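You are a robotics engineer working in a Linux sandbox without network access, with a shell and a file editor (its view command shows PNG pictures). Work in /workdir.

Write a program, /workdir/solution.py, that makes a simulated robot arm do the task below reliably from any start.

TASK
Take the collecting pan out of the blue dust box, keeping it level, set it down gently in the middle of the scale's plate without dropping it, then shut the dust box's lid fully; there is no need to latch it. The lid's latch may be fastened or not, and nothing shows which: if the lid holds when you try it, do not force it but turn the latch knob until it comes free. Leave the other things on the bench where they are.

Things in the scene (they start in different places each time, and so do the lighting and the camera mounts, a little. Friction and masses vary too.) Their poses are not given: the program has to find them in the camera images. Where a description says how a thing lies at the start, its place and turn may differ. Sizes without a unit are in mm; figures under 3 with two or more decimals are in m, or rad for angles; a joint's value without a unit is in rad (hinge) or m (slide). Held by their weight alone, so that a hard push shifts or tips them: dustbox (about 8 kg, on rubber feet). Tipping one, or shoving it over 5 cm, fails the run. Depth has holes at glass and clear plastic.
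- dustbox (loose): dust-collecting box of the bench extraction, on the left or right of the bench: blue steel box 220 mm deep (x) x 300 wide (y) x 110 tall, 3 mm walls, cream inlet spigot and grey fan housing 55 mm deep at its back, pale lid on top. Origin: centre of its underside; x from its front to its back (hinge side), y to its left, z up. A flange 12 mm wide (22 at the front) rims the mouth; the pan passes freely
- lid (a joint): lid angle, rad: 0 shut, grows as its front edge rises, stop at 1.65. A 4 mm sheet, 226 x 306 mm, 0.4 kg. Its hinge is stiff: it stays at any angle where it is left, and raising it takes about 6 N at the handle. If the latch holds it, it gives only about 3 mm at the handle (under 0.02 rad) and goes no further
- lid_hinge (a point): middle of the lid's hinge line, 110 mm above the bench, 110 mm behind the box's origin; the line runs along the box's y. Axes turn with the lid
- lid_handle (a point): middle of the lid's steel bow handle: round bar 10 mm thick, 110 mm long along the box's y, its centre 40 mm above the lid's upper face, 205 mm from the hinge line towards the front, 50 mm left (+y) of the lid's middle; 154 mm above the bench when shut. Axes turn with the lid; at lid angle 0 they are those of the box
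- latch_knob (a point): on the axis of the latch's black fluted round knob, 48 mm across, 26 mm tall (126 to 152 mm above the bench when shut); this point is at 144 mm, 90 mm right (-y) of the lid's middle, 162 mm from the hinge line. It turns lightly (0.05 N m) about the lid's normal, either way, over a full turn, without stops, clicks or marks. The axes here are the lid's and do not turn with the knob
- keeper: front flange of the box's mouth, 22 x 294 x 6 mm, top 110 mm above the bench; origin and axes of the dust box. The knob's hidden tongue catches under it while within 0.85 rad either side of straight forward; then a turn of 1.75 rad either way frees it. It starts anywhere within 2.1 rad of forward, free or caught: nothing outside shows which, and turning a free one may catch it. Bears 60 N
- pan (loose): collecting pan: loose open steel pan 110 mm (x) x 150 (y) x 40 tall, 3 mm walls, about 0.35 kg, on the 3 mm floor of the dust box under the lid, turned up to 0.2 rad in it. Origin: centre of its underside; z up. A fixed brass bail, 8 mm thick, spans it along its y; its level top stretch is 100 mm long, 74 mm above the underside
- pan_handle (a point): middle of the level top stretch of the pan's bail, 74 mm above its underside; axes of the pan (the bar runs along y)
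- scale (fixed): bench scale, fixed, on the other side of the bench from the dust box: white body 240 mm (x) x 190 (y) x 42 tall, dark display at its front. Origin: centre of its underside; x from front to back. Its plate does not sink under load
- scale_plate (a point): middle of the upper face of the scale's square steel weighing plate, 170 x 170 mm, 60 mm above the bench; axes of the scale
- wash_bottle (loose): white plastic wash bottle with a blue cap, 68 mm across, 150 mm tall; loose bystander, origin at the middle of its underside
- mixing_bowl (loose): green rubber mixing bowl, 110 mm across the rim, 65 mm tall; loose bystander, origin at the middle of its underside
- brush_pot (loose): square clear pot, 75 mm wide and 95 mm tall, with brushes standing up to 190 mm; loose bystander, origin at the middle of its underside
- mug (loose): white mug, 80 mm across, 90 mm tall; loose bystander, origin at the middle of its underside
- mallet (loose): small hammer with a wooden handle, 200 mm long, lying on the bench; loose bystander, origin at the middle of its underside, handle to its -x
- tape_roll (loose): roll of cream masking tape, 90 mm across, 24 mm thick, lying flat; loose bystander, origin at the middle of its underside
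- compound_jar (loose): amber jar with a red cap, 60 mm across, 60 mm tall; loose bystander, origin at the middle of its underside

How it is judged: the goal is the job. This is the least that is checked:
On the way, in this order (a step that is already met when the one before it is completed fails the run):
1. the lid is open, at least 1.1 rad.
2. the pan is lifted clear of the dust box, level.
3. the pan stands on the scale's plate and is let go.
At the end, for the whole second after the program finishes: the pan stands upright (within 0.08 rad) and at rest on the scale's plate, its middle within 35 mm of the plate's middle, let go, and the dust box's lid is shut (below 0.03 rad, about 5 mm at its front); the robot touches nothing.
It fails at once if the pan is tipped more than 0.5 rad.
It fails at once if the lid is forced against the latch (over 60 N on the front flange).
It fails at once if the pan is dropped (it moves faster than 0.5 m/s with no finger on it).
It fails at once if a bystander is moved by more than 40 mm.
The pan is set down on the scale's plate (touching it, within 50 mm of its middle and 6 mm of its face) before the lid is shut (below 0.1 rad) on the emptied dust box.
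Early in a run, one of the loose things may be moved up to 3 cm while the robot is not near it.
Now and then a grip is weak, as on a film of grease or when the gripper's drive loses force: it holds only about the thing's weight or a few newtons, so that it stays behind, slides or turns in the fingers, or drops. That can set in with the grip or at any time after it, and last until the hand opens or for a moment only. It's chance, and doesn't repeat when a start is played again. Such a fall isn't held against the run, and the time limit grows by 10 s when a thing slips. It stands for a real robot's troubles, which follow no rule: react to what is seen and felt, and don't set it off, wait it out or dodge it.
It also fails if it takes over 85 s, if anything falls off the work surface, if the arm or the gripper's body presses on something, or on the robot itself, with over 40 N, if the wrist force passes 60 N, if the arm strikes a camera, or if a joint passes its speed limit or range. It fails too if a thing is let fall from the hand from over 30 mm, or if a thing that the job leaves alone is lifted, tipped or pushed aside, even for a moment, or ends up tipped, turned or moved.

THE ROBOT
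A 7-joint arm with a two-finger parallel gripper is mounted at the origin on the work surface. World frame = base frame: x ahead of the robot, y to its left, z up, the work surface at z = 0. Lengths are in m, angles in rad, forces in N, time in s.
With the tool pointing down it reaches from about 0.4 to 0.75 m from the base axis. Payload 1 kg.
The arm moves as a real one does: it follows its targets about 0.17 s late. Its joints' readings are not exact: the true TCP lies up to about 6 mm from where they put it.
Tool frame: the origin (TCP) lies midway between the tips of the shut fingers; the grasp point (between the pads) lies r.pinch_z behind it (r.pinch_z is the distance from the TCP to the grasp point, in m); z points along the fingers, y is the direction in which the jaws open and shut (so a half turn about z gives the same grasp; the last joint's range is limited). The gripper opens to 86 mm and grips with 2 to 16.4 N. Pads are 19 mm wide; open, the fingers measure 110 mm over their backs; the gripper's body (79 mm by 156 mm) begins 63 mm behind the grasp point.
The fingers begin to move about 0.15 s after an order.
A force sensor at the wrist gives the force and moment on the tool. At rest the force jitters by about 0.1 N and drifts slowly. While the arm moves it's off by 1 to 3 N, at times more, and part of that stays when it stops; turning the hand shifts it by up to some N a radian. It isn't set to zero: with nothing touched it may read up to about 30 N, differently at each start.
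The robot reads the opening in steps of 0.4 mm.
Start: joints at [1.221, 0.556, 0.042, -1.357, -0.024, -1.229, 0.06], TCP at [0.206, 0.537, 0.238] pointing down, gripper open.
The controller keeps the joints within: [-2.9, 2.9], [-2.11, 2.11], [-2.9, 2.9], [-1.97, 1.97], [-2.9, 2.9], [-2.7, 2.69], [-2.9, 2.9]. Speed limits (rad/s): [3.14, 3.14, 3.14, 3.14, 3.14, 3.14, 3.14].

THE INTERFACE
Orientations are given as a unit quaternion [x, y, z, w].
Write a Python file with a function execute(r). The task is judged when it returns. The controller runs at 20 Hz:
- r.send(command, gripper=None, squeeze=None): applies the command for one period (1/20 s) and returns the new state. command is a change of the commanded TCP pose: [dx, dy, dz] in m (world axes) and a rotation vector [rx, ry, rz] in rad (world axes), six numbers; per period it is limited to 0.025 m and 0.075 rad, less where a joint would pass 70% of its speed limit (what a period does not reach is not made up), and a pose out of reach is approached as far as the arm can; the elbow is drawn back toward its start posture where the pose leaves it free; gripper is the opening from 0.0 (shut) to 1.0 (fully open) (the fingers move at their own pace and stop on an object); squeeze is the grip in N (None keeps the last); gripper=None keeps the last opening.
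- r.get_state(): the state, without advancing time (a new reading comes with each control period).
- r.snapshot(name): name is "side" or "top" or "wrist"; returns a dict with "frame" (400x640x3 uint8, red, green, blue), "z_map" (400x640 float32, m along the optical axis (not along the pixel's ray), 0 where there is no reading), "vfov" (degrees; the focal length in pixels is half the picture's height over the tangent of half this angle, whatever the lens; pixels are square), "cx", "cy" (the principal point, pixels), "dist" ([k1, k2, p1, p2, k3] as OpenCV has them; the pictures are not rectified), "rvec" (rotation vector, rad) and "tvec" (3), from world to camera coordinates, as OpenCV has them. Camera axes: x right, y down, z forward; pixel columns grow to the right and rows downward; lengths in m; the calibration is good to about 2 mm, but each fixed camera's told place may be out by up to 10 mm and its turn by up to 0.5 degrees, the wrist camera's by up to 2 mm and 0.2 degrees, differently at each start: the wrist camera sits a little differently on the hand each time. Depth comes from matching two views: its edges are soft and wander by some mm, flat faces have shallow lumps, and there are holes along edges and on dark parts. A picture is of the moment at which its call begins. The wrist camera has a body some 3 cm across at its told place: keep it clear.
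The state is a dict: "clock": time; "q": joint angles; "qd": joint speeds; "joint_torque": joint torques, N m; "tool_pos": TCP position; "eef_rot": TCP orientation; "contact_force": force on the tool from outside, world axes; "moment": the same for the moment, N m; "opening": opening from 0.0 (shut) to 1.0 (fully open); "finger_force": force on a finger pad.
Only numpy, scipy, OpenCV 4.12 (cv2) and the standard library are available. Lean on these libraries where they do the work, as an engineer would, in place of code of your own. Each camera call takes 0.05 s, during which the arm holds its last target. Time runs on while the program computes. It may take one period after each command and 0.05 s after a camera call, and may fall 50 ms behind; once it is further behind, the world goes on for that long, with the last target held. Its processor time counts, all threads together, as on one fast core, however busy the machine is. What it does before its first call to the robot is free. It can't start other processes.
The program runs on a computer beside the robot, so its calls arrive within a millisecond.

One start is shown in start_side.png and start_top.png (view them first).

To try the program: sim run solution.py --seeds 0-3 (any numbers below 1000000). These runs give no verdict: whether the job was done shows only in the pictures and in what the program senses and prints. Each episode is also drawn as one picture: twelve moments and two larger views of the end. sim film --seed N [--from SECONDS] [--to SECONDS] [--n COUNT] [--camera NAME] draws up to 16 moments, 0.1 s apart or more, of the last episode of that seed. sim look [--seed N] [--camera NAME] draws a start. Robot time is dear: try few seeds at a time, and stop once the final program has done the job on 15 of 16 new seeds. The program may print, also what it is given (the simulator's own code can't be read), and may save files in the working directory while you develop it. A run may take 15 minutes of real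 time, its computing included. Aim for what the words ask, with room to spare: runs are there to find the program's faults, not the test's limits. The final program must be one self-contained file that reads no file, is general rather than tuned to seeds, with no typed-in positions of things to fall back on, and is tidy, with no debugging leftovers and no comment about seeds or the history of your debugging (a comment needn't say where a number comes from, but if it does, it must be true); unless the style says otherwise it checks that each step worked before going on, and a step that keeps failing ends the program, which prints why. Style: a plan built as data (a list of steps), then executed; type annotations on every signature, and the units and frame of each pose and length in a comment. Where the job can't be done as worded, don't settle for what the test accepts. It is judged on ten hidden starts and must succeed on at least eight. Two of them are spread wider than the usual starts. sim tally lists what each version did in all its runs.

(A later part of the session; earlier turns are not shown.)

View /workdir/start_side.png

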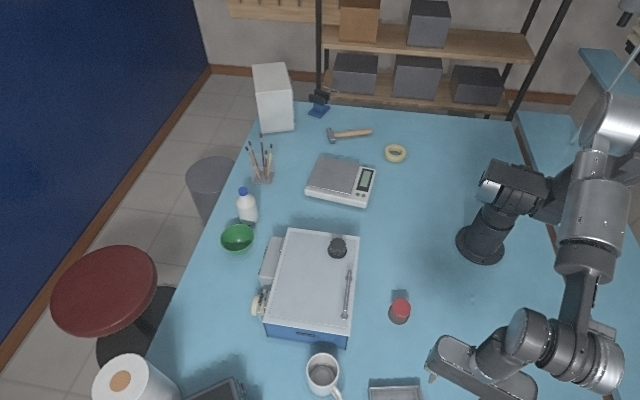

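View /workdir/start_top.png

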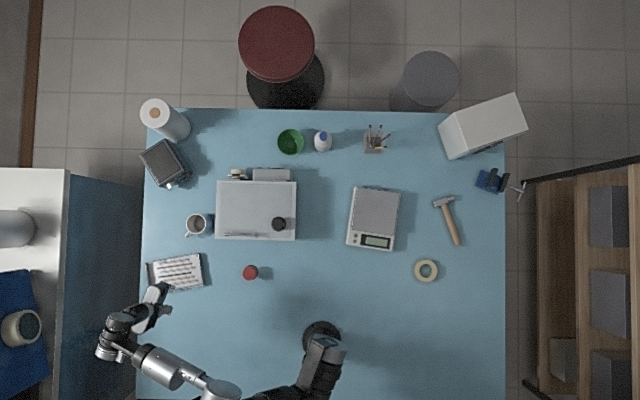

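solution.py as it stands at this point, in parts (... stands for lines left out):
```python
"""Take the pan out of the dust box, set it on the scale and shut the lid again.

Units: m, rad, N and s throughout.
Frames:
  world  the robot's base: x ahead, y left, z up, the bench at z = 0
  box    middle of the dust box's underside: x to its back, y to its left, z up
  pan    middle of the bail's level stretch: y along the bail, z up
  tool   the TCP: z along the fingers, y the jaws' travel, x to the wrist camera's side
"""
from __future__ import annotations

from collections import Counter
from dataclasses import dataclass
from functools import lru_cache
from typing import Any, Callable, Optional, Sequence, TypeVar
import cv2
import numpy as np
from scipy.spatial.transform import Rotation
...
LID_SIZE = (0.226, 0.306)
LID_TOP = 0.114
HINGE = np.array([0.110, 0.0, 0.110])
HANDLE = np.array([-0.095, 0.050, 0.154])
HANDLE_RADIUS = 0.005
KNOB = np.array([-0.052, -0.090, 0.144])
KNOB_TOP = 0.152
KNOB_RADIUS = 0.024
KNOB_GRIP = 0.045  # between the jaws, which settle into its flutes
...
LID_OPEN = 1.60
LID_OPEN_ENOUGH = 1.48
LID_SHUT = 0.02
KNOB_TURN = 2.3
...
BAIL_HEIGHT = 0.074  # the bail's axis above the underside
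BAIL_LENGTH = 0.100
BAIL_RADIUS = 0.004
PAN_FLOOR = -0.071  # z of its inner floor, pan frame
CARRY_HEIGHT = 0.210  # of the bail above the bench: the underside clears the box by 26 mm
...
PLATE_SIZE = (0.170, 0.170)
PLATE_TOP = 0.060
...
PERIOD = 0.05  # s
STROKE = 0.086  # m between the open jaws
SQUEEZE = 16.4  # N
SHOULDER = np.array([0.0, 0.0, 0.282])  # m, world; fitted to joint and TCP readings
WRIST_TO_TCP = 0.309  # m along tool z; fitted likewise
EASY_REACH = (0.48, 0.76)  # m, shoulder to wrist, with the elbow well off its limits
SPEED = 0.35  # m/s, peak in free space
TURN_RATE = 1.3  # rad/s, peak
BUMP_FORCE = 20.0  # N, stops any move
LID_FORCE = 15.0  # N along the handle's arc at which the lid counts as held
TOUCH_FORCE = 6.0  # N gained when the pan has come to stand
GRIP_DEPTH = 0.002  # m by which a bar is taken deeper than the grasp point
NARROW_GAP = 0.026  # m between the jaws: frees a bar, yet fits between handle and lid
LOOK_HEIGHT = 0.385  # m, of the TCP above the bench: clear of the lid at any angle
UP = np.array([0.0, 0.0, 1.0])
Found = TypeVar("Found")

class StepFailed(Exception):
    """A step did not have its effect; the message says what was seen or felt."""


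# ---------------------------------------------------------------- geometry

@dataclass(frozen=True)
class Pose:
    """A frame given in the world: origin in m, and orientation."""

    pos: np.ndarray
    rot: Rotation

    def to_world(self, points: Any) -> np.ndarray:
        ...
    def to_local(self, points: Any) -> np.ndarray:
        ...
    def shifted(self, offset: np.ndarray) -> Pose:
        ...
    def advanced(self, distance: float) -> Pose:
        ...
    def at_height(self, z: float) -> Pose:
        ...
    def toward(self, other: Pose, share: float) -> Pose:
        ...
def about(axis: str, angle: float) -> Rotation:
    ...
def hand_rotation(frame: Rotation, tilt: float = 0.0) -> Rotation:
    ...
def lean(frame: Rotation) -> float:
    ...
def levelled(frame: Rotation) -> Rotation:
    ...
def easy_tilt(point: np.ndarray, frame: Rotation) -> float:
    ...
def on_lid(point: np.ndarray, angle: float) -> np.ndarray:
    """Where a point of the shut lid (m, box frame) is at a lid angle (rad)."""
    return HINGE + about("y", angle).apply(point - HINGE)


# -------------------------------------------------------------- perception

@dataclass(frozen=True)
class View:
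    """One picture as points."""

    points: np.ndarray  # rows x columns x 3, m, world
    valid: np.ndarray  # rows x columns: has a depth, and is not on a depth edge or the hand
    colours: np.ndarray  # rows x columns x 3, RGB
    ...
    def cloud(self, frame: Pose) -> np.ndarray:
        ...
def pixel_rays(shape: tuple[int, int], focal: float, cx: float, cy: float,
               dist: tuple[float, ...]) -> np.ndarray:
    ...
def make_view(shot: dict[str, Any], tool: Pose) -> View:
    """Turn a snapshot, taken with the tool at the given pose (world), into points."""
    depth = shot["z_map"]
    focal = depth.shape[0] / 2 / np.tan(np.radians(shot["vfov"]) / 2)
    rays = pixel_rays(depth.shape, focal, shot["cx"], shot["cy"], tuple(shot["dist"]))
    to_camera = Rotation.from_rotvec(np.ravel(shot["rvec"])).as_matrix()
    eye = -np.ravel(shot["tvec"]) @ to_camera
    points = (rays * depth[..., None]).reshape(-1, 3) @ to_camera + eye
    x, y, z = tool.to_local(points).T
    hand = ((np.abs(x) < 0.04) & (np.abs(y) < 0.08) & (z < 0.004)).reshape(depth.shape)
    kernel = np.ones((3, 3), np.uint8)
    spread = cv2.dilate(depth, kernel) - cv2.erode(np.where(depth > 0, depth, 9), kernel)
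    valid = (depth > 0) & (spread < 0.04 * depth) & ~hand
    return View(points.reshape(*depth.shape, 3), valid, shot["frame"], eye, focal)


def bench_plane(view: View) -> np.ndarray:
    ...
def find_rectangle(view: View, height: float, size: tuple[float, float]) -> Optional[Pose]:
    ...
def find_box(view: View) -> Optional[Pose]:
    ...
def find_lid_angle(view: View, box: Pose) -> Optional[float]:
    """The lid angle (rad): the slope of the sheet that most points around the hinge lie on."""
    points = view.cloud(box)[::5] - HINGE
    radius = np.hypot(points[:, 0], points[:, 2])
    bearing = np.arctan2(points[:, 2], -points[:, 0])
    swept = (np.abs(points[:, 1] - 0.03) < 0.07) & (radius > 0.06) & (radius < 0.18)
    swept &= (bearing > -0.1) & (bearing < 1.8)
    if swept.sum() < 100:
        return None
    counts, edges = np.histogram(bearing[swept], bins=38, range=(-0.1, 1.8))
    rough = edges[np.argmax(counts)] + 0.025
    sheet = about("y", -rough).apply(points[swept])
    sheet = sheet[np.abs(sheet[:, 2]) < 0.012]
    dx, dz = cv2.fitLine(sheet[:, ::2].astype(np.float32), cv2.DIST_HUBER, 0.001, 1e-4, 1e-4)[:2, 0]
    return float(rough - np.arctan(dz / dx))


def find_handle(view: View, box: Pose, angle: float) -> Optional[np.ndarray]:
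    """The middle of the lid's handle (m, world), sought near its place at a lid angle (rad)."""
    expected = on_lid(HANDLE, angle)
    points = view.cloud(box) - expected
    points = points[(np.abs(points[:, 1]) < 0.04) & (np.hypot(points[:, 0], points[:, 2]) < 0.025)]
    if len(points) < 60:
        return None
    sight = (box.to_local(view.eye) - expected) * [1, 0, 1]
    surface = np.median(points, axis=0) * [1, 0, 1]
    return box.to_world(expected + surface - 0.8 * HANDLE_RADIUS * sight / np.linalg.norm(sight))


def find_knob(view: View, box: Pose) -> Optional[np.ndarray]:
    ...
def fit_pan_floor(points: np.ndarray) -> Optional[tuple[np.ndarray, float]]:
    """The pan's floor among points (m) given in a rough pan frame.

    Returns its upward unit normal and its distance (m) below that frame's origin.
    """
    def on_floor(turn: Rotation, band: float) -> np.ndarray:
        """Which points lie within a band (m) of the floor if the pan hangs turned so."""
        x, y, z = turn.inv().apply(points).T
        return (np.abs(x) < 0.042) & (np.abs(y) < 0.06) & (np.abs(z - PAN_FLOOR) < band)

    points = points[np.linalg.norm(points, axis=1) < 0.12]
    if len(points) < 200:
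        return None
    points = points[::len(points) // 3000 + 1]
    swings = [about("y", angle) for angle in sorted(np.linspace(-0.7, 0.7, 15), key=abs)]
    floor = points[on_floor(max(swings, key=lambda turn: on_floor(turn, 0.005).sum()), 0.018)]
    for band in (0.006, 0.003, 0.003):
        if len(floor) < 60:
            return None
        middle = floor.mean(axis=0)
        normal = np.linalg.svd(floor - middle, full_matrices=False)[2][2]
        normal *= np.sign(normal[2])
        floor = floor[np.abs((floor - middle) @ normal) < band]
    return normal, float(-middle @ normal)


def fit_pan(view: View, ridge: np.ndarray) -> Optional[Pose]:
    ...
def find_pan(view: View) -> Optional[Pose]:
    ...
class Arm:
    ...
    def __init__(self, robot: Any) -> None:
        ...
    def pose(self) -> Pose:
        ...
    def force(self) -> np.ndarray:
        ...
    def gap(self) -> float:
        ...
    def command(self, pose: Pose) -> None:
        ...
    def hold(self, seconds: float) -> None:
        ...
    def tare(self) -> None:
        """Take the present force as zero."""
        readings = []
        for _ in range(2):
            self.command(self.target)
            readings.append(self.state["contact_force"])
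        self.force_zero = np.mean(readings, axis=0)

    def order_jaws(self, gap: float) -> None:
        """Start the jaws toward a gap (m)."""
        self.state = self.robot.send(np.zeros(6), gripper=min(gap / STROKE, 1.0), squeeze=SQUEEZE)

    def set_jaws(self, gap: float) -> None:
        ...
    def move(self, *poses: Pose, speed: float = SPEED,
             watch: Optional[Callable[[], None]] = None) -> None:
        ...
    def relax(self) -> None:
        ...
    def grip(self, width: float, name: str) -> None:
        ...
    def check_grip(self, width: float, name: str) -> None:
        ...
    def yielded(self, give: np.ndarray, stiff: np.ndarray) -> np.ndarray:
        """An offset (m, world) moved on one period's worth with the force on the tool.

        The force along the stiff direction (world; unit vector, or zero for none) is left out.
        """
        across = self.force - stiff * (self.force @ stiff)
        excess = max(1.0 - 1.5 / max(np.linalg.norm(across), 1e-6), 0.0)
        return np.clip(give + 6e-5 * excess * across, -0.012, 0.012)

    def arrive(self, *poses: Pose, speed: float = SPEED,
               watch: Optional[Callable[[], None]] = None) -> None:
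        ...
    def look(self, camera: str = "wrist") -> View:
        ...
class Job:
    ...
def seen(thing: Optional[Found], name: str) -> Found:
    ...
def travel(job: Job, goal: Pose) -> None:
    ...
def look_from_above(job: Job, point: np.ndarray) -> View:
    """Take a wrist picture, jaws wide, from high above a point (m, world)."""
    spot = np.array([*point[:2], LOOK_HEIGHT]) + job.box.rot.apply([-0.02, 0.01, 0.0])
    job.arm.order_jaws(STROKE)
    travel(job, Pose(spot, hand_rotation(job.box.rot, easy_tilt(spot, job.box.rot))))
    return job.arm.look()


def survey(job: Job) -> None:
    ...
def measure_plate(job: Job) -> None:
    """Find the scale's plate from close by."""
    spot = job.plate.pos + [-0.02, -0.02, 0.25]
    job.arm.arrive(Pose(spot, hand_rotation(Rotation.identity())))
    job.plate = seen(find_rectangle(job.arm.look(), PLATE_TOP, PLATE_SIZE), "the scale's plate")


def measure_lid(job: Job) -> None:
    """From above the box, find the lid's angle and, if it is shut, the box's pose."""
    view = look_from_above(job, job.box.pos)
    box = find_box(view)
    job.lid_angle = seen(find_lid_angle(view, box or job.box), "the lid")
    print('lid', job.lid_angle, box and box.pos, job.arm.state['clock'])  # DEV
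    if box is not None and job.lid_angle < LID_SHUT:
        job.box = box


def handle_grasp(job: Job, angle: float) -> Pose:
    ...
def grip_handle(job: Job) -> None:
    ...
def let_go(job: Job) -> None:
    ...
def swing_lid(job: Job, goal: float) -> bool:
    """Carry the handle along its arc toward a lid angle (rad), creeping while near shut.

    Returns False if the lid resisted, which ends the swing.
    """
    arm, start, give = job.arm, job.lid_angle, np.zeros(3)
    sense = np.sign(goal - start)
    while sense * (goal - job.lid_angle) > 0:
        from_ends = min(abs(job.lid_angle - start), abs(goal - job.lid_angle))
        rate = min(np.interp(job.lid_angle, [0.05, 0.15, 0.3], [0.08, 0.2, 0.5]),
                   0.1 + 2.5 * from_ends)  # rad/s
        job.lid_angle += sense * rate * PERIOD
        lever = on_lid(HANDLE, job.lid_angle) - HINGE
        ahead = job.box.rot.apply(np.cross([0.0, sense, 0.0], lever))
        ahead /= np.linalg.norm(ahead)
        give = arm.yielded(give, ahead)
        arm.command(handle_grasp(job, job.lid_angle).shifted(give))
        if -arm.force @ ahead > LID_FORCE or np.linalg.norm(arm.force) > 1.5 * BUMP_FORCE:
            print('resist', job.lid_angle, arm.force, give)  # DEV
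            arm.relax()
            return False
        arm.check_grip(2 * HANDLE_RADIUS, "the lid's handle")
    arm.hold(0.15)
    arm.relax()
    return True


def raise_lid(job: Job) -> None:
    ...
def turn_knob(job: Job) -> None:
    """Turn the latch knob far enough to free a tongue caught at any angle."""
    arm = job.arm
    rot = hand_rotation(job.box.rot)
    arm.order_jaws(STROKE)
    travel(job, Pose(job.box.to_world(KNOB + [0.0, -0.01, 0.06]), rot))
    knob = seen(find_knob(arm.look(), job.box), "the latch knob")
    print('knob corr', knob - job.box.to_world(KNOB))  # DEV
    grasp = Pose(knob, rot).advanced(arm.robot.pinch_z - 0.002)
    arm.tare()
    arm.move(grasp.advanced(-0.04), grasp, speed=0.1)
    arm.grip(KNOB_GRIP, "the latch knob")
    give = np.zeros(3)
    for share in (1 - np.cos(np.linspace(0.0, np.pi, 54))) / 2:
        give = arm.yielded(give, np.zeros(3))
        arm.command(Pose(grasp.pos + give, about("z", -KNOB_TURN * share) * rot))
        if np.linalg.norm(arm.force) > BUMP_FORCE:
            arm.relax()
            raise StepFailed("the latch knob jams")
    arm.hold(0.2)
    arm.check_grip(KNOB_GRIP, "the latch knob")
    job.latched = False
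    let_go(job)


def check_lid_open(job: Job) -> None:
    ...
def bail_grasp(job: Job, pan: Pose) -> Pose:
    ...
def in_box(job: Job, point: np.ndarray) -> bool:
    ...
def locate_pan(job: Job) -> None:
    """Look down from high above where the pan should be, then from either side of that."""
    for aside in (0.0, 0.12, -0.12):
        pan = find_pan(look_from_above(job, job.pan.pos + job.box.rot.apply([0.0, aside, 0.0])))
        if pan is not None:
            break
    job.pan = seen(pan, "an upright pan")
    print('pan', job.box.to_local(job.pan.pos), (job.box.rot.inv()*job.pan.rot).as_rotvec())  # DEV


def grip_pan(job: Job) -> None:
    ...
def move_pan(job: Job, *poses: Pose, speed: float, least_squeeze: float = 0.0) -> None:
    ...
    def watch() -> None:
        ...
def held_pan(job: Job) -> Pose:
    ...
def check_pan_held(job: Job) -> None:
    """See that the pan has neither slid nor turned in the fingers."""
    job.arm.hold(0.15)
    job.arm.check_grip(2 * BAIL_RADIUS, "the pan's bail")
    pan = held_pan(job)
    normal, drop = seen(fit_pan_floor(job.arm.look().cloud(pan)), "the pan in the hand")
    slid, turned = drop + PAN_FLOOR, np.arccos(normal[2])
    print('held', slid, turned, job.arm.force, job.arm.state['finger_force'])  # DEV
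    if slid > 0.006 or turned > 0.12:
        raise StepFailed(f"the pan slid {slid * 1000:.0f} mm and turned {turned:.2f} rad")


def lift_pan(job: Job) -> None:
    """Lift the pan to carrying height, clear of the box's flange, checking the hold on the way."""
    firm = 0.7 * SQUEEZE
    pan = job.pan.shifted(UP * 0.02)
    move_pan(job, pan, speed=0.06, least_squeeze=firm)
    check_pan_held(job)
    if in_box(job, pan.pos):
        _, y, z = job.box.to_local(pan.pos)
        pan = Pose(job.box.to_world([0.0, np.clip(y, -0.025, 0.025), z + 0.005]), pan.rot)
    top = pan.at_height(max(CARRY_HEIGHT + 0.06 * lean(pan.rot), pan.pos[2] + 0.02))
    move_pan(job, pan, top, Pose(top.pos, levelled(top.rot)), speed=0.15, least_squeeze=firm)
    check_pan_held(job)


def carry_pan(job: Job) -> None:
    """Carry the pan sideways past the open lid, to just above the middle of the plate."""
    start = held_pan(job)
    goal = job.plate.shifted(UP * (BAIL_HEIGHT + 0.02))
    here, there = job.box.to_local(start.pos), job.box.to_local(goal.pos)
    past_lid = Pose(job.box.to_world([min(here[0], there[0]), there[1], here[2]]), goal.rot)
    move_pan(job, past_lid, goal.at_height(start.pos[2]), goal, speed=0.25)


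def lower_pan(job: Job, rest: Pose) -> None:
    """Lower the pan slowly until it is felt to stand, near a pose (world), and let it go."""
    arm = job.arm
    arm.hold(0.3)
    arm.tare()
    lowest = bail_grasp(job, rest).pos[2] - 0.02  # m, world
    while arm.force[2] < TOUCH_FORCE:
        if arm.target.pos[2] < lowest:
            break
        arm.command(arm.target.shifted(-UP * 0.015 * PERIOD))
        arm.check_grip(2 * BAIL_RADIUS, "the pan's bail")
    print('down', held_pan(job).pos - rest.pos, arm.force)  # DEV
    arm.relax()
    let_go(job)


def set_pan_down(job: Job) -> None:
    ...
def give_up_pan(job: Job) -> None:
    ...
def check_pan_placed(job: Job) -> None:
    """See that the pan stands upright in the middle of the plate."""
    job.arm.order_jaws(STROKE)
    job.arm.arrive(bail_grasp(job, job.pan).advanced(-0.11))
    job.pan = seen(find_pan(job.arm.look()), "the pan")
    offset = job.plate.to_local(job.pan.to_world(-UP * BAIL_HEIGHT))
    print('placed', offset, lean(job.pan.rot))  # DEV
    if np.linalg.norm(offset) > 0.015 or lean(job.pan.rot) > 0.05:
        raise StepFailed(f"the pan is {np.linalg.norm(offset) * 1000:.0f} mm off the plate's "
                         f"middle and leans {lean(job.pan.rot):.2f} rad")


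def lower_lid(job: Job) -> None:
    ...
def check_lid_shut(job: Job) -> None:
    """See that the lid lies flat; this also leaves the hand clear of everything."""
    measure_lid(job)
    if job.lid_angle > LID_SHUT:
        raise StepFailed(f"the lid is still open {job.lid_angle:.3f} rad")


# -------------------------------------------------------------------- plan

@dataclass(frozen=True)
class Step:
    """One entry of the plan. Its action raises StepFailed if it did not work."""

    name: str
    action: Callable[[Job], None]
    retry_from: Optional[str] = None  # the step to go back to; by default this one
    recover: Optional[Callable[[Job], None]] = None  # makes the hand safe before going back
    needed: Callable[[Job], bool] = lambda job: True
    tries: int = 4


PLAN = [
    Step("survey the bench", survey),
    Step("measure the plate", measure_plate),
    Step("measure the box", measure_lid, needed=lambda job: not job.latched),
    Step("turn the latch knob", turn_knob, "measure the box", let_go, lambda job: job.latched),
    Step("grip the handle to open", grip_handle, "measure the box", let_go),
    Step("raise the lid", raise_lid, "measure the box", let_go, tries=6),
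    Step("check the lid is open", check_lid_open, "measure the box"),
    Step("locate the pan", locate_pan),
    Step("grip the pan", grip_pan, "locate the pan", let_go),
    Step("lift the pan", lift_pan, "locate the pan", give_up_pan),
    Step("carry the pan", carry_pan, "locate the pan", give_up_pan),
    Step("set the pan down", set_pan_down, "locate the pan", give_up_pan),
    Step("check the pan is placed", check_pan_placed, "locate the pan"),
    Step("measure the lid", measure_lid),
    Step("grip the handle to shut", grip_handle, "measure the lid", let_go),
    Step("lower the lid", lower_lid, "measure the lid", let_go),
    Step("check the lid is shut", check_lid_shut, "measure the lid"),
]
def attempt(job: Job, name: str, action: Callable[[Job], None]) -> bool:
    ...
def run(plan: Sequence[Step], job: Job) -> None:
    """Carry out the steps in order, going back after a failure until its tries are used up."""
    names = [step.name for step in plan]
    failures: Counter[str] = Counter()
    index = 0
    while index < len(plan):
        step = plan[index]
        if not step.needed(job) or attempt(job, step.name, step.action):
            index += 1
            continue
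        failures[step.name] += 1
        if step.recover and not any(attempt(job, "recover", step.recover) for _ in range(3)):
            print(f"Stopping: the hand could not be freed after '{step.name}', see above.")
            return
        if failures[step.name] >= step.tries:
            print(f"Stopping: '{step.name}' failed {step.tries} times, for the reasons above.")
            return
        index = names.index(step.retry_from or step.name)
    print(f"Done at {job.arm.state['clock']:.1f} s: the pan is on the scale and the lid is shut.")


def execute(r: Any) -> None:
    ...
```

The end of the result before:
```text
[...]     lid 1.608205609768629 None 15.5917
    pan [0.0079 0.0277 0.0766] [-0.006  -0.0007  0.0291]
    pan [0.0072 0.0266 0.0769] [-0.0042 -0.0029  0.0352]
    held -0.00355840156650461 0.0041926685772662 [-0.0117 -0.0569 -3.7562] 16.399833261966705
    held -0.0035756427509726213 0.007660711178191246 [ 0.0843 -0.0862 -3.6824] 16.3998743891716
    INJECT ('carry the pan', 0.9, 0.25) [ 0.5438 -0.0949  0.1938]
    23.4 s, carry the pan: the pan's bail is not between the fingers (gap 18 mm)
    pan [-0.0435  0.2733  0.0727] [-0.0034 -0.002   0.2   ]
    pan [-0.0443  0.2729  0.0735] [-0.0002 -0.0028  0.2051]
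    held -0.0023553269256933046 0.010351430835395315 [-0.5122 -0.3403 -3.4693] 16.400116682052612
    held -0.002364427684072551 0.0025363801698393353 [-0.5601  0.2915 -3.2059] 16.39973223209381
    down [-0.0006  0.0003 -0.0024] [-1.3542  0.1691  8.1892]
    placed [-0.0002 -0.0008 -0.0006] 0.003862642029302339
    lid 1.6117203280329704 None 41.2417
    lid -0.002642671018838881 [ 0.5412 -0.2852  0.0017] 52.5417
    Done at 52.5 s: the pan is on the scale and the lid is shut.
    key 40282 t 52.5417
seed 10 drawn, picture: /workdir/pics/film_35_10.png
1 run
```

```bash
cd /workdir; sed -i '/# DEV$/d' solution.py; python3 - <<'E'
s=open('solution.py').read()
def rep(a,b):
    global s
    assert a in s,a
    s=s.replace(a,b)
rep('''    view = look_from_above(job, job.box.pos)
    box = find_box(view)
    job.lid_angle = seen(find_lid_angle(view, box or job.box), "the lid")
    if box is not None and job.lid_angle < LID_SHUT:
        job.box = box
''','''    for _ in range(2):
        expected = job.box.pos
        view = look_from_above(job, expected)
        box = find_box(view) or job.box
        job.lid_angle = seen(find_lid_angle(view, box), "the lid")
        if job.lid_angle < LID_SHUT:
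            job.box = box
        if np.linalg.norm(job.box.pos - expected) < 0.025:  # m; else the lid may be cut off
            break
''')
rep('''    knob = seen(find_knob(arm.look(), job.box), "the latch knob")
''','''    knob = find_knob(arm.look(), job.box)
    if knob is None:  # black plastic may give no depth; the measured lid places it as well
        knob = job.box.to_world(KNOB)
''')
rep('''@dataclass(frozen=True)
class Step:''','''def latched(job: Job) -> bool:
    """Whether the latch was felt to hold the lid."""
    return job.latched


def not_latched(job: Job) -> bool:
    """Whether the lid is free, as far as is known."""
    return not job.latched


@dataclass(frozen=True)
class Step:''')
rep("needed: Callable[[Job], bool] = lambda job: True","needed: Optional[Callable[[Job], bool]] = None  # by default the step is always done")
rep("needed=lambda job: not job.latched","needed=not_latched")
rep("let_go, lambda job: job.latched","let_go, needed=latched")
rep("if not step.needed(job) or attempt(","if (step.needed and not step.needed(job)) or attempt(")
rep('''    floor = points[on_floor(max(swings, key=lambda turn: on_floor(turn, 0.005).sum()), 0.018)]
''','''    best = np.argmax([on_floor(turn, 0.005).sum() for turn in swings])
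    floor = points[on_floor(swings[best], 0.018)]
''')
rep('''    """Lower the pan slowly until it is felt to stand, near a pose (world), and let it go."""''','''    """Lower the pan slowly onto a support that bears it at a pose (world), and let it go.

    It stops at the felt touch; a weak grip feels none, but slides on past that pose.
    """''')
rep('''    while arm.force[2] < TOUCH_FORCE:
        if arm.target.pos[2] < lowest:
            break
''','''    while arm.force[2] < TOUCH_FORCE and arm.target.pos[2] > lowest:
''')
rep("arm.target.shifted(-UP * 0.015 * PERIOD)","arm.target.shifted(-UP * SET_DOWN_SPEED * PERIOD)")
rep("TURN_RATE =","SET_DOWN_SPEED = 0.015  # m/s\nTURN_RATE =")
rep("BUMP_FORCE = 20.0  # N, stops any move","BUMP_FORCE = 20.0  # N, stops a move\nFORCE_NOISE = 1.5  # N, not given way to\nGIVE_RATE = 0.0012  # m/s by which the hand gives way, per N\nMAX_GIVE = 0.012  # m along each world axis")
rep("1.0 - 1.5 /","1.0 - FORCE_NOISE /")
rep("give + 6e-5 * excess * across, -0.012, 0.012","give + GIVE_RATE * PERIOD * excess * across, -MAX_GIVE, MAX_GIVE")
rep("Units: m, rad, N and s throughout.","Units: m, rad, N and s throughout, bare numbers included, unless a comment says otherwise.")
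rep("spot = job.plate.pos + [-0.02, -0.02, 0.25]","spot = job.plate.pos + [-0.02, -0.02, 0.25]  # m, world: the plate is then in mid-picture")
rep('''job.box.rot.apply([-0.02, 0.01, 0.0])
''','''job.box.rot.apply([-0.02, 0.01, 0.0])  # m, world
''')
rep("    for aside in (0.0, 0.12, -0.12):","    for aside in (0.0, 0.12, -0.12):  # m along the box's y")
rep("    give = np.zeros(3)\n    for share","    give = np.zeros(3)  # m, world\n    for share")
rep("    arm, start, give = job.arm, job.lid_angle, np.zeros(3)\n","    arm, start = job.arm, job.lid_angle\n    give = np.zeros(3)  # m, world\n")
rep("    slid, turned = drop + PAN_FLOOR, np.arccos(normal[2])","    slid, turned = drop + PAN_FLOOR, np.arccos(normal[2])  # m, rad")
rep("    firm = 0.7 * SQUEEZE\n","    firm = 0.7 * SQUEEZE  # N\n")
rep("job.box.to_local(goal.pos)\n","job.box.to_local(goal.pos)  # m, box frame\n")
rep("job.pan.to_world(-UP * BAIL_HEIGHT))\n","job.pan.to_world(-UP * BAIL_HEIGHT))  # m, plate frame\n")
rep("        _, y, z = job.box.to_local(pan.pos)\n","        _, y, z = job.box.to_local(pan.pos)  # m, box frame\n")
rep("    lever = on_lid(HANDLE, job.lid_angle) - HINGE\n","    lever = on_lid(HANDLE, job.lid_angle) - HINGE  # m, box frame\n")
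rep("    points = view.cloud(box)[::5] - HINGE\n","    points = view.cloud(box)[::5] - HINGE  # m from the hinge, box axes\n")
rep("    points = view.cloud(box) - expected\n","    points = view.cloud(box) - expected  # m from there, box axes\n")
rep("    x, y, z = tool.to_local(points).T\n","    x, y, z = tool.to_local(points).T  # m, tool frame\n")
rep("  tool   the TCP","  plate  middle of the scale plate's upper face: x to its back, z up\n  tool   the TCP")
open('solution.py','w').write(s)
E
sed -n '/^class Arm/,$p' solution.py; awk 'length>100' solution.py; sim run solution.py --seeds 100-105
```

```text
class Arm:
    """Smooth, force-guarded moves on top of the robot's incremental commands."""

    def __init__(self, robot: Any) -> None:
        self.robot = robot
        self.state = robot.get_state()
        self.target = self.pose  # the commanded TCP pose, world
        self.force_zero = np.array(self.state["contact_force"])  # N, world

    @property
    def pose(self) -> Pose:
        """The measured TCP pose, world."""
        return Pose(np.array(self.state["tool_pos"]), Rotation.from_quat(self.state["eef_rot"]))

    @property
    def force(self) -> np.ndarray:
        """The force on the tool (N, world) gained since the last tare."""
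        return self.state["contact_force"] - self.force_zero

    @property
    def gap(self) -> float:
        """The distance between the jaws, m."""
        return self.state["opening"] * STROKE

    def command(self, pose: Pose) -> None:
        """Spend one period with the TCP's target at a pose (world)."""
        turn = (pose.rot * self.target.rot.inv()).as_rotvec()
        self.state = self.robot.send(np.r_[pose.pos - self.target.pos, turn])
        self.target = pose

    def hold(self, seconds: float) -> None:
        """Keep the present target."""
        for _ in range(round(seconds / PERIOD)):
            self.command(self.target)

    def tare(self) -> None:
        """Take the present force as zero."""
        readings = []
        for _ in range(2):
            self.command(self.target)
            readings.append(self.state["contact_force"])
        self.force_zero = np.mean(readings, axis=0)

    def order_jaws(self, gap: float) -> None:
        """Start the jaws toward a gap (m)."""
        self.state = self.robot.send(np.zeros(6), gripper=min(gap / STROKE, 1.0), squeeze=SQUEEZE)

    def set_jaws(self, gap: float) -> None:
        """Drive the jaws toward a gap (m) and wait until they stand still."""
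        self.order_jaws(gap)
        self.hold(0.25)
        for _ in range(20):
            before = self.gap
            self.hold(0.1)
            if abs(self.gap - before) < 0.001:
                break

    def move(self, *poses: Pose, speed: float = SPEED,
             watch: Optional[Callable[[], None]] = None) -> None:
        """Move through poses (world) at a peak speed (m/s), rounding the corners.

        watch is called every period and may raise StepFailed.
        """
        path = [self.target, *poses]
        legs = [max(np.linalg.norm(b.pos - a.pos) / speed,
                    (b.rot * a.rot.inv()).magnitude() / TURN_RATE, PERIOD)
                for a, b in zip(path, path[1:])]
        knots = np.r_[0.0, np.cumsum(legs)]
        times = np.minimum(np.arange(0.0, knots[-1] + PERIOD, PERIOD), knots[-1])
        samples = []
        for t in times:
            leg = min(np.searchsorted(knots, t, side="right"), len(legs)) - 1
            pose = path[leg].toward(path[leg + 1], (t - knots[leg]) / legs[leg])
            samples.append(np.r_[pose.pos, (pose.rot * path[0].rot.inv()).as_rotvec()])
        window = np.hanning(int(np.clip(speed * 30, 4, 10)) + 2)[1:-1]
        padded = np.pad(samples, ((len(window) - 2, len(window) - 1), (0, 0)), mode="edge")
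        smooth = np.lib.stride_tricks.sliding_window_view(padded, len(window), axis=0) @ window
        for sample in smooth / window.sum():
            self.command(Pose(sample[:3], Rotation.from_rotvec(sample[3:]) * path[0].rot))
            if np.linalg.norm(self.force) > BUMP_FORCE:
                self.relax()
                raise StepFailed("the hand bumped into something")
            if watch:
                watch()

    def relax(self) -> None:
        """Stop where the hand is, and ease the load by giving way to it a little."""
        self.command(self.pose.shifted(np.clip(1.5e-4 * self.force, -0.003, 0.003)))
        self.hold(0.2)

    def grip(self, width: float, name: str) -> None:
        """Shut the jaws on something of a known width (m)."""
        self.hold(0.15)
        self.tare()
        self.set_jaws(0.0)
        self.check_grip(width, name)

    def check_grip(self, width: float, name: str) -> None:
        """Fail unless the jaws stand at the width (m) of what they should be holding."""
        if abs(self.gap - width) > 0.004:
            raise StepFailed(f"{name} is not between the fingers (gap {self.gap * 1000:.0f} mm)")

    def yielded(self, give: np.ndarray, stiff: np.ndarray) -> np.ndarray:
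        """An offset (m, world) moved on one period's worth with the force on the tool.

        The force along the stiff direction (world; unit vector, or zero for none) is left out.
        """
        across = self.force - stiff * (self.force @ stiff)
        excess = max(1.0 - FORCE_NOISE / max(np.linalg.norm(across), 1e-6), 0.0)
        return np.clip(give + GIVE_RATE * PERIOD * excess * across, -MAX_GIVE, MAX_GIVE)

    def arrive(self, *poses: Pose, speed: float = SPEED,
               watch: Optional[Callable[[], None]] = None) -> None:
        """Move through free space, come to rest and make up what the arm fell short by."""
        self.move(*poses, speed=speed, watch=watch)
        for _ in range(3):
            self.hold(0.25)
            self.target = self.pose
            miss = np.linalg.norm(poses[-1].pos - self.target.pos)
            if miss < 0.006 and (poses[-1].rot * self.target.rot.inv()).magnitude() < 0.03:
                return
            self.move(poses[-1], speed=speed, watch=watch)
        raise StepFailed(f"the arm stays {miss * 1000:.0f} mm short of its goal")

    def look(self, camera: str = "wrist") -> View:
        """Take a picture."""
        view = make_view(self.robot.snapshot(camera), self.pose)
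        self.command(self.target)
        return view


# ------------------------------------------------------------------- steps

@dataclass
class Job:
    """The arm and what is known of the scene; all poses are in the world frame."""

    arm: Arm
    box: Optional[Pose] = None
    plate: Optional[Pose] = None  # middle of the plate's upper face
    pan: Optional[Pose] = None  # where the pan last stood, or where to look for it
    hand_on_pan: Optional[Rotation] = None  # the tool's orientation in the pan frame
    lid_angle: float = 0.0  # rad
    latched: bool = False


def seen(thing: Optional[Found], name: str) -> Found:
    """Pass on what a finder found, or fail the step."""
    if thing is None:
        raise StepFailed(f"cannot see {name}")
    return thing


def travel(job: Job, goal: Pose) -> None:
    """Go to a TCP pose (world) over the top of the lid and the things on the bench."""
    start = job.arm.target
    clear = max(0.22, HINGE[2] + 0.05 + LID_SIZE[0] * np.sin(job.lid_angle))  # m, world z
    if np.linalg.norm((goal.pos - start.pos)[:2]) < 0.01:
        job.arm.arrive(goal)
    else:
        job.arm.arrive(*(end.at_height(max(end.pos[2], clear)) for end in (start, goal)), goal)


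def look_from_above(job: Job, point: np.ndarray) -> View:
    """Take a wrist picture, jaws wide, from high above a point (m, world)."""
    spot = np.array([*point[:2], LOOK_HEIGHT]) + job.box.rot.apply([-0.02, 0.01, 0.0])  # m, world
    job.arm.order_jaws(STROKE)
    travel(job, Pose(spot, hand_rotation(job.box.rot, easy_tilt(spot, job.box.rot))))
    return job.arm.look()


def survey(job: Job) -> None:
    """Find the box and the scale roughly, from the top camera."""
    view = job.arm.look("top")
    job.box = seen(find_box(view), "the dust box")
    job.plate = seen(find_rectangle(view, PLATE_TOP, PLATE_SIZE), "the scale's plate")


def measure_plate(job: Job) -> None:
    """Find the scale's plate from close by."""
    spot = job.plate.pos + [-0.02, -0.02, 0.25]  # m, world: the plate is then in mid-picture
    job.arm.arrive(Pose(spot, hand_rotation(Rotation.identity())))
    job.plate = seen(find_rectangle(job.arm.look(), PLATE_TOP, PLATE_SIZE), "the scale's plate")


def measure_lid(job: Job) -> None:
    """From above the box, find the lid's angle and, if it is shut, the box's pose."""
    for _ in range(2):
        expected = job.box.pos
        view = look_from_above(job, expected)
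        box = find_box(view) or job.box
        job.lid_angle = seen(find_lid_angle(view, box), "the lid")
        if job.lid_angle < LID_SHUT:
            job.box = box
        if np.linalg.norm(job.box.pos - expected) < 0.025:  # m; else the lid may be cut off
            break


def handle_grasp(job: Job, angle: float) -> Pose:
    """The TCP pose (world) that holds the lid's handle at a lid angle (rad)."""
    ends = [easy_tilt(job.box.to_world(on_lid(HANDLE, a)), job.box.rot) for a in (0.0, LID_OPEN)]
    rot = hand_rotation(job.box.rot, np.interp(angle, [0.0, LID_OPEN], ends))
    bar = job.box.to_world(on_lid(HANDLE, angle))
    return Pose(bar, rot).advanced(job.arm.robot.pinch_z + GRIP_DEPTH)


def grip_handle(job: Job) -> None:
    """Sight the lid's handle from just above it, and grip it."""
    arm = job.arm
    arm.order_jaws(0.045)
    travel(job, handle_grasp(job, job.lid_angle).advanced(-0.055))
    bar = seen(find_handle(arm.look(), job.box, job.lid_angle), "the lid's handle")
    job.box = job.box.shifted(bar - job.box.to_world(on_lid(HANDLE, job.lid_angle)))
    arm.order_jaws(NARROW_GAP)
    arm.tare()
    grasp = handle_grasp(job, job.lid_angle)
    arm.move(grasp.advanced(-0.035), grasp, speed=0.1)
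    arm.grip(2 * HANDLE_RADIUS, "the lid's handle")


def let_go(job: Job) -> None:
    """Open the jaws off whatever they are on, and back away along the fingers."""
    arm = job.arm
    arm.set_jaws(STROKE if arm.gap > 0.035 else NARROW_GAP)
    arm.tare()
    arm.move(arm.target.advanced(-0.055), speed=0.15)


def swing_lid(job: Job, goal: float) -> bool:
    """Carry the handle along its arc toward a lid angle (rad), creeping while near shut.

    Returns False if the lid resisted, which ends the swing.
    """
    arm, start = job.arm, job.lid_angle
    give = np.zeros(3)  # m, world
    sense = np.sign(goal - start)
    while sense * (goal - job.lid_angle) > 0:
        from_ends = min(abs(job.lid_angle - start), abs(goal - job.lid_angle))
        rate = min(np.interp(job.lid_angle, [0.05, 0.15, 0.3], [0.08, 0.2, 0.5]),
                   0.1 + 2.5 * from_ends)  # rad/s
        job.lid_angle += sense * rate * PERIOD
        lever = on_lid(HANDLE, job.lid_angle) - HINGE  # m, box frame
        ahead = job.box.rot.apply(np.cross([0.0, sense, 0.0], lever))
        ahead /= np.linalg.norm(ahead)
        give = arm.yielded(give, ahead)
        arm.command(handle_grasp(job, job.lid_angle).shifted(give))
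        if -arm.force @ ahead > LID_FORCE or np.linalg.norm(arm.force) > 1.5 * BUMP_FORCE:
            arm.relax()
            return False
        arm.check_grip(2 * HANDLE_RADIUS, "the lid's handle")
    arm.hold(0.15)
    arm.relax()
    return True


def raise_lid(job: Job) -> None:
    """Try the lid gently, and swing it open unless the latch holds it."""
    if not swing_lid(job, LID_OPEN) and job.lid_angle < 0.2:
        job.latched, job.lid_angle = True, 0.0
        raise StepFailed("the latch holds the lid")
    let_go(job)


def turn_knob(job: Job) -> None:
    """Turn the latch knob far enough to free a tongue caught at any angle."""
    arm = job.arm
    rot = hand_rotation(job.box.rot)
    arm.order_jaws(STROKE)
    travel(job, Pose(job.box.to_world(KNOB + [0.0, -0.01, 0.06]), rot))
    knob = find_knob(arm.look(), job.box)
    if knob is None:  # black plastic may give no depth; the measured lid places it as well
        knob = job.box.to_world(KNOB)
    grasp = Pose(knob, rot).advanced(arm.robot.pinch_z - 0.002)
    arm.tare()
    arm.move(grasp.advanced(-0.04), grasp, speed=0.1)
    arm.grip(KNOB_GRIP, "the latch knob")
    give = np.zeros(3)  # m, world
    for share in (1 - np.cos(np.linspace(0.0, np.pi, 54))) / 2:
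        give = arm.yielded(give, np.zeros(3))
        arm.command(Pose(grasp.pos + give, about("z", -KNOB_TURN * share) * rot))
        if np.linalg.norm(arm.force) > BUMP_FORCE:
            arm.relax()
            raise StepFailed("the latch knob jams")
    arm.hold(0.2)
    arm.check_grip(KNOB_GRIP, "the latch knob")
    job.latched = False
    let_go(job)


def check_lid_open(job: Job) -> None:
    """See that the lid stands far enough open for the hand to pass it."""
    measure_lid(job)
    if job.lid_angle < LID_OPEN_ENOUGH:
        raise StepFailed(f"the lid is open only {job.lid_angle:.2f} rad")
    job.pan = Pose(job.box.to_world(UP * BAIL_HEIGHT), job.box.rot)


def bail_grasp(job: Job, pan: Pose) -> Pose:
    """The TCP pose (world) that holds the pan at a pose (world)."""
    grasp = Pose(pan.pos, pan.rot * job.hand_on_pan)
    return grasp.advanced(job.arm.robot.pinch_z + GRIP_DEPTH)


def in_box(job: Job, point: np.ndarray) -> bool:
    """Whether a point (m, world) is within the box's outline, seen from above."""
    return bool(np.all(np.abs(job.box.to_local(point)[:2]) < np.divide(LID_SIZE, 2)))


def locate_pan(job: Job) -> None:
    """Look down from high above where the pan should be, then from either side of that."""
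    for aside in (0.0, 0.12, -0.12):  # m along the box's y
        pan = find_pan(look_from_above(job, job.pan.pos + job.box.rot.apply([0.0, aside, 0.0])))
        if pan is not None:
            break
    job.pan = seen(pan, "an upright pan")


def grip_pan(job: Job) -> None:
    """Sight the bail from just above it, if nothing hides it there, and grip its middle."""
    arm = job.arm
    # The nearer the pan stands to the open lid, the more the hand leans away from it.
    setback = job.box.to_local(job.pan.pos)[0] if in_box(job, job.pan.pos) else 0.0
    tilt = float(np.clip(10.0 * setback, 0.0, 0.2))
    # A pan that has fallen askew is met halfway, so the hand leans as much once it is level.
    halfway = job.pan.toward(Pose(job.pan.pos, levelled(job.pan.rot)), 0.5).rot
    job.hand_on_pan = job.pan.rot.inv() * hand_rotation(halfway, tilt)
    arm.order_jaws(0.05)
    hover = bail_grasp(job, job.pan).advanced(-0.09)
    travel(job, hover.shifted(job.pan.rot.apply([-0.01, -0.01, 0.0])))
    job.pan = find_pan(arm.look()) or job.pan
    grasp = bail_grasp(job, job.pan)
    arm.order_jaws(0.035)
    arm.tare()
    arm.move(grasp.advanced(-0.04), grasp, speed=0.1)
    arm.grip(2 * BAIL_RADIUS, "the pan's bail")


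def move_pan(job: Job, *poses: Pose, speed: float, least_squeeze: float = 0.0) -> None:
    """Move the held pan through poses (world) at a peak speed (m/s), feeling for its loss.

    A force on the pads below least_squeeze (N) also fails the move.
    """
    def watch() -> None:
        """Feel the grip."""
        job.arm.check_grip(2 * BAIL_RADIUS, "the pan's bail")
        if abs(job.arm.state["finger_force"]) < least_squeeze:
            raise StepFailed(f"the grip fell to {job.arm.state['finger_force']:.0f} N")

    job.arm.move(*(bail_grasp(job, pose) for pose in poses), speed=speed, watch=watch)


def held_pan(job: Job) -> Pose:
    """The pan's pose (world) if it sits in the hand as it was gripped."""
    bail = job.arm.pose.advanced(-job.arm.robot.pinch_z - GRIP_DEPTH)
    return Pose(bail.pos, bail.rot * job.hand_on_pan.inv())


def check_pan_held(job: Job) -> None:
    """See that the pan has neither slid nor turned in the fingers."""
    job.arm.hold(0.15)
    job.arm.check_grip(2 * BAIL_RADIUS, "the pan's bail")
    pan = held_pan(job)
    normal, drop = seen(fit_pan_floor(job.arm.look().cloud(pan)), "the pan in the hand")
    slid, turned = drop + PAN_FLOOR, np.arccos(normal[2])  # m, rad
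    if slid > 0.006 or turned > 0.12:
        raise StepFailed(f"the pan slid {slid * 1000:.0f} mm and turned {turned:.2f} rad")


def lift_pan(job: Job) -> None:
    """Lift the pan to carrying height, clear of the box's flange, checking the hold on the way."""
    firm = 0.7 * SQUEEZE  # N
    pan = job.pan.shifted(UP * 0.02)
    move_pan(job, pan, speed=0.06, least_squeeze=firm)
    check_pan_held(job)
    if in_box(job, pan.pos):
        _, y, z = job.box.to_local(pan.pos)  # m, box frame
        pan = Pose(job.box.to_world([0.0, np.clip(y, -0.025, 0.025), z + 0.005]), pan.rot)
    top = pan.at_height(max(CARRY_HEIGHT + 0.06 * lean(pan.rot), pan.pos[2] + 0.02))
    move_pan(job, pan, top, Pose(top.pos, levelled(top.rot)), speed=0.15, least_squeeze=firm)
    check_pan_held(job)


def carry_pan(job: Job) -> None:
    """Carry the pan sideways past the open lid, to just above the middle of the plate."""
    start = held_pan(job)
    goal = job.plate.shifted(UP * (BAIL_HEIGHT + 0.02))
    here, there = job.box.to_local(start.pos), job.box.to_local(goal.pos)  # m, box frame
    past_lid = Pose(job.box.to_world([min(here[0], there[0]), there[1], here[2]]), goal.rot)
    move_pan(job, past_lid, goal.at_height(start.pos[2]), goal, speed=0.25)


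def lower_pan(job: Job, rest: Pose) -> None:
    """Lower the pan slowly onto a support that bears it at a pose (world), and let it go.

    It stops at the felt touch; a weak grip feels none, but slides on past that pose.
    """
    arm = job.arm
    arm.hold(0.3)
    arm.tare()
    lowest = bail_grasp(job, rest).pos[2] - 0.02  # m, world
    while arm.force[2] < TOUCH_FORCE and arm.target.pos[2] > lowest:
        arm.command(arm.target.shifted(-UP * SET_DOWN_SPEED * PERIOD))
        arm.check_grip(2 * BAIL_RADIUS, "the pan's bail")
    arm.relax()
    let_go(job)


def set_pan_down(job: Job) -> None:
    """Stand the pan on the middle of the plate."""
    job.pan = job.plate.shifted(UP * BAIL_HEIGHT)
    lower_pan(job, job.pan)


def give_up_pan(job: Job) -> None:
    """Stand a pan still held back where it stood; else note where it was lost."""
    arm = job.arm
    pan = held_pan(job)
    arm.relax()
    if abs(arm.gap - 2 * BAIL_RADIUS) < 0.004:
        above = job.pan.at_height(min(pan.pos[2], job.pan.pos[2] + 0.02))
        move_pan(job, above.at_height(pan.pos[2]), above, speed=0.2)
        lower_pan(job, job.pan)
    else:
        job.pan = pan
        let_go(job)


def check_pan_placed(job: Job) -> None:
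    """See that the pan stands upright in the middle of the plate."""
    job.arm.order_jaws(STROKE)
    job.arm.arrive(bail_grasp(job, job.pan).advanced(-0.11))
    job.pan = seen(find_pan(job.arm.look()), "the pan")
    offset = job.plate.to_local(job.pan.to_world(-UP * BAIL_HEIGHT))  # m, plate frame
    if np.linalg.norm(offset) > 0.015 or lean(job.pan.rot) > 0.05:
        raise StepFailed(f"the pan is {np.linalg.norm(offset) * 1000:.0f} mm off the plate's "
                         f"middle and leans {lean(job.pan.rot):.2f} rad")


def lower_lid(job: Job) -> None:
    """Swing the lid down until it is felt to rest on the box."""
    swing_lid(job, -0.08)
    let_go(job)


def check_lid_shut(job: Job) -> None:
    """See that the lid lies flat; this also leaves the hand clear of everything."""
    measure_lid(job)
    if job.lid_angle > LID_SHUT:
        raise StepFailed(f"the lid is still open {job.lid_angle:.3f} rad")


# -------------------------------------------------------------------- plan

def latched(job: Job) -> bool:
    """Whether the latch was felt to hold the lid."""
    return job.latched


def not_latched(job: Job) -> bool:
    """Whether the lid is free, as far as is known."""
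    return not job.latched


@dataclass(frozen=True)
class Step:
    """One entry of the plan. Its action raises StepFailed if it did not work."""

    name: str
    action: Callable[[Job], None]
    retry_from: Optional[str] = None  # the step to go back to; by default this one
    recover: Optional[Callable[[Job], None]] = None  # makes the hand safe before going back
    needed: Optional[Callable[[Job], bool]] = None  # by default the step is always done
    tries: int = 4


PLAN = [
    Step("survey the bench", survey),
    Step("measure the plate", measure_plate),
    Step("measure the box", measure_lid, needed=not_latched),
    Step("turn the latch knob", turn_knob, "measure the box", let_go, needed=latched),
    Step("grip the handle to open", grip_handle, "measure the box", let_go),
    Step("raise the lid", raise_lid, "measure the box", let_go, tries=6),
    Step("check the lid is open", check_lid_open, "measure the box"),
    Step("locate the pan", locate_pan),
    Step("grip the pan", grip_pan, "locate the pan", let_go),
    Step("lift the pan", lift_pan, "locate the pan", give_up_pan),
    Step("carry the pan", carry_pan, "locate the pan", give_up_pan),
    Step("set the pan down", set_pan_down, "locate the pan", give_up_pan),
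    Step("check the pan is placed", check_pan_placed, "locate the pan"),
    Step("measure the lid", measure_lid),
    Step("grip the handle to shut", grip_handle, "measure the lid", let_go),
    Step("lower the lid", lower_lid, "measure the lid", let_go),
    Step("check the lid is shut", check_lid_shut, "measure the lid"),
]


def attempt(job: Job, name: str, action: Callable[[Job], None]) -> bool:
    """Do an action; if it fails, print why and return False."""
    try:
        action(job)
    except StepFailed as reason:
        print(f"{job.arm.state['clock']:.1f} s, {name}: {reason}")
        return False
    return True


def run(plan: Sequence[Step], job: Job) -> None:
    """Carry out the steps in order, going back after a failure until its tries are used up."""
    names = [step.name for step in plan]
    failures: Counter[str] = Counter()
    index = 0
    while index < len(plan):
        step = plan[index]
        if (step.needed and not step.needed(job)) or attempt(job, step.name, step.action):
            index += 1
            continue
        failures[step.name] += 1
        if step.recover and not any(attempt(job, "recover", step.recover) for _ in range(3)):
            print(f"Stopping: the hand could not be freed after '{step.name}', see above.")
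            return
        if failures[step.name] >= step.tries:
            print(f"Stopping: '{step.name}' failed {step.tries} times, for the reasons above.")
            return
        index = names.index(step.retry_from or step.name)
    print(f"Done at {job.arm.state['clock']:.1f} s: the pan is on the scale and the lid is shut.")


def execute(r: Any) -> None:
    """Do the job with the robot r."""
    run(PLAN, Job(Arm(r)))
seed 100: ran (57.57 s, 0.12 s of it while the program computed)
  peaks (forces smoothed over 0.04 s; joint_speed as a share of its limit): {'wrist_N': 20.77, 'joint_speed': 0.38}
  printed:
    8.6 s, raise the lid: the latch holds the lid
    Done at 56.3 s: the pan is on the scale and the lid is shut.
seed 101: ran (45.51 s, 0.11 s of it while the program computed)
  peaks (forces smoothed over 0.04 s; joint_speed as a share of its limit): {'wrist_N': 19.01, 'joint_speed': 0.34}
  printed:
    Done at 44.2 s: the pan is on the scale and the lid is shut.
seed 102: ran (58.89 s, 0.09 s of it while the program computed)
  peaks (forces smoothed over 0.04 s; joint_speed as a share of its limit): {'wrist_N': 18.67, 'joint_speed': 0.39}
  printed:
    8.9 s, raise the lid: the latch holds the lid
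    Done at 57.6 s: the pan is on the scale and the lid is shut.
seed 103: ran (45.86 s, 0.11 s of it while the program computed)
  peaks (forces smoothed over 0.04 s; joint_speed as a share of its limit): {'wrist_N': 19.01, 'joint_speed': 0.35}
  printed:
    Done at 44.6 s: the pan is on the scale and the lid is shut.
seed 104: ran (44.68 s, 0.08 s of it while the program computed)
  peaks (forces smoothed over 0.04 s; joint_speed as a share of its limit): {'wrist_N': 21.2, 'joint_speed': 0.36}
  printed:
    Done at 43.4 s: the pan is on the scale and the lid is shut.
seed 105: ran (43.37 s, 0.12 s of it while the program computed)
  peaks (forces smoothed over 0.04 s; joint_speed as a share of its limit): {'wrist_N': 18.62, 'joint_speed': 0.36}
  printed:
    Done at 42.1 s: the pan is on the scale and the lid is shut.
seed 100 drawn, picture: /workdir/pics/film_41_100.png
seed 101 drawn, picture: /workdir/pics/film_41_101.png
seed 102 drawn, picture: /workdir/pics/film_41_102.png
seed 103 drawn, picture: /workdir/pics/film_41_103.png
seed 104 drawn, picture: /workdir/pics/film_41_104.png
seed 105 drawn, picture: /workdir/pics/film_41_105.png
6 run
```

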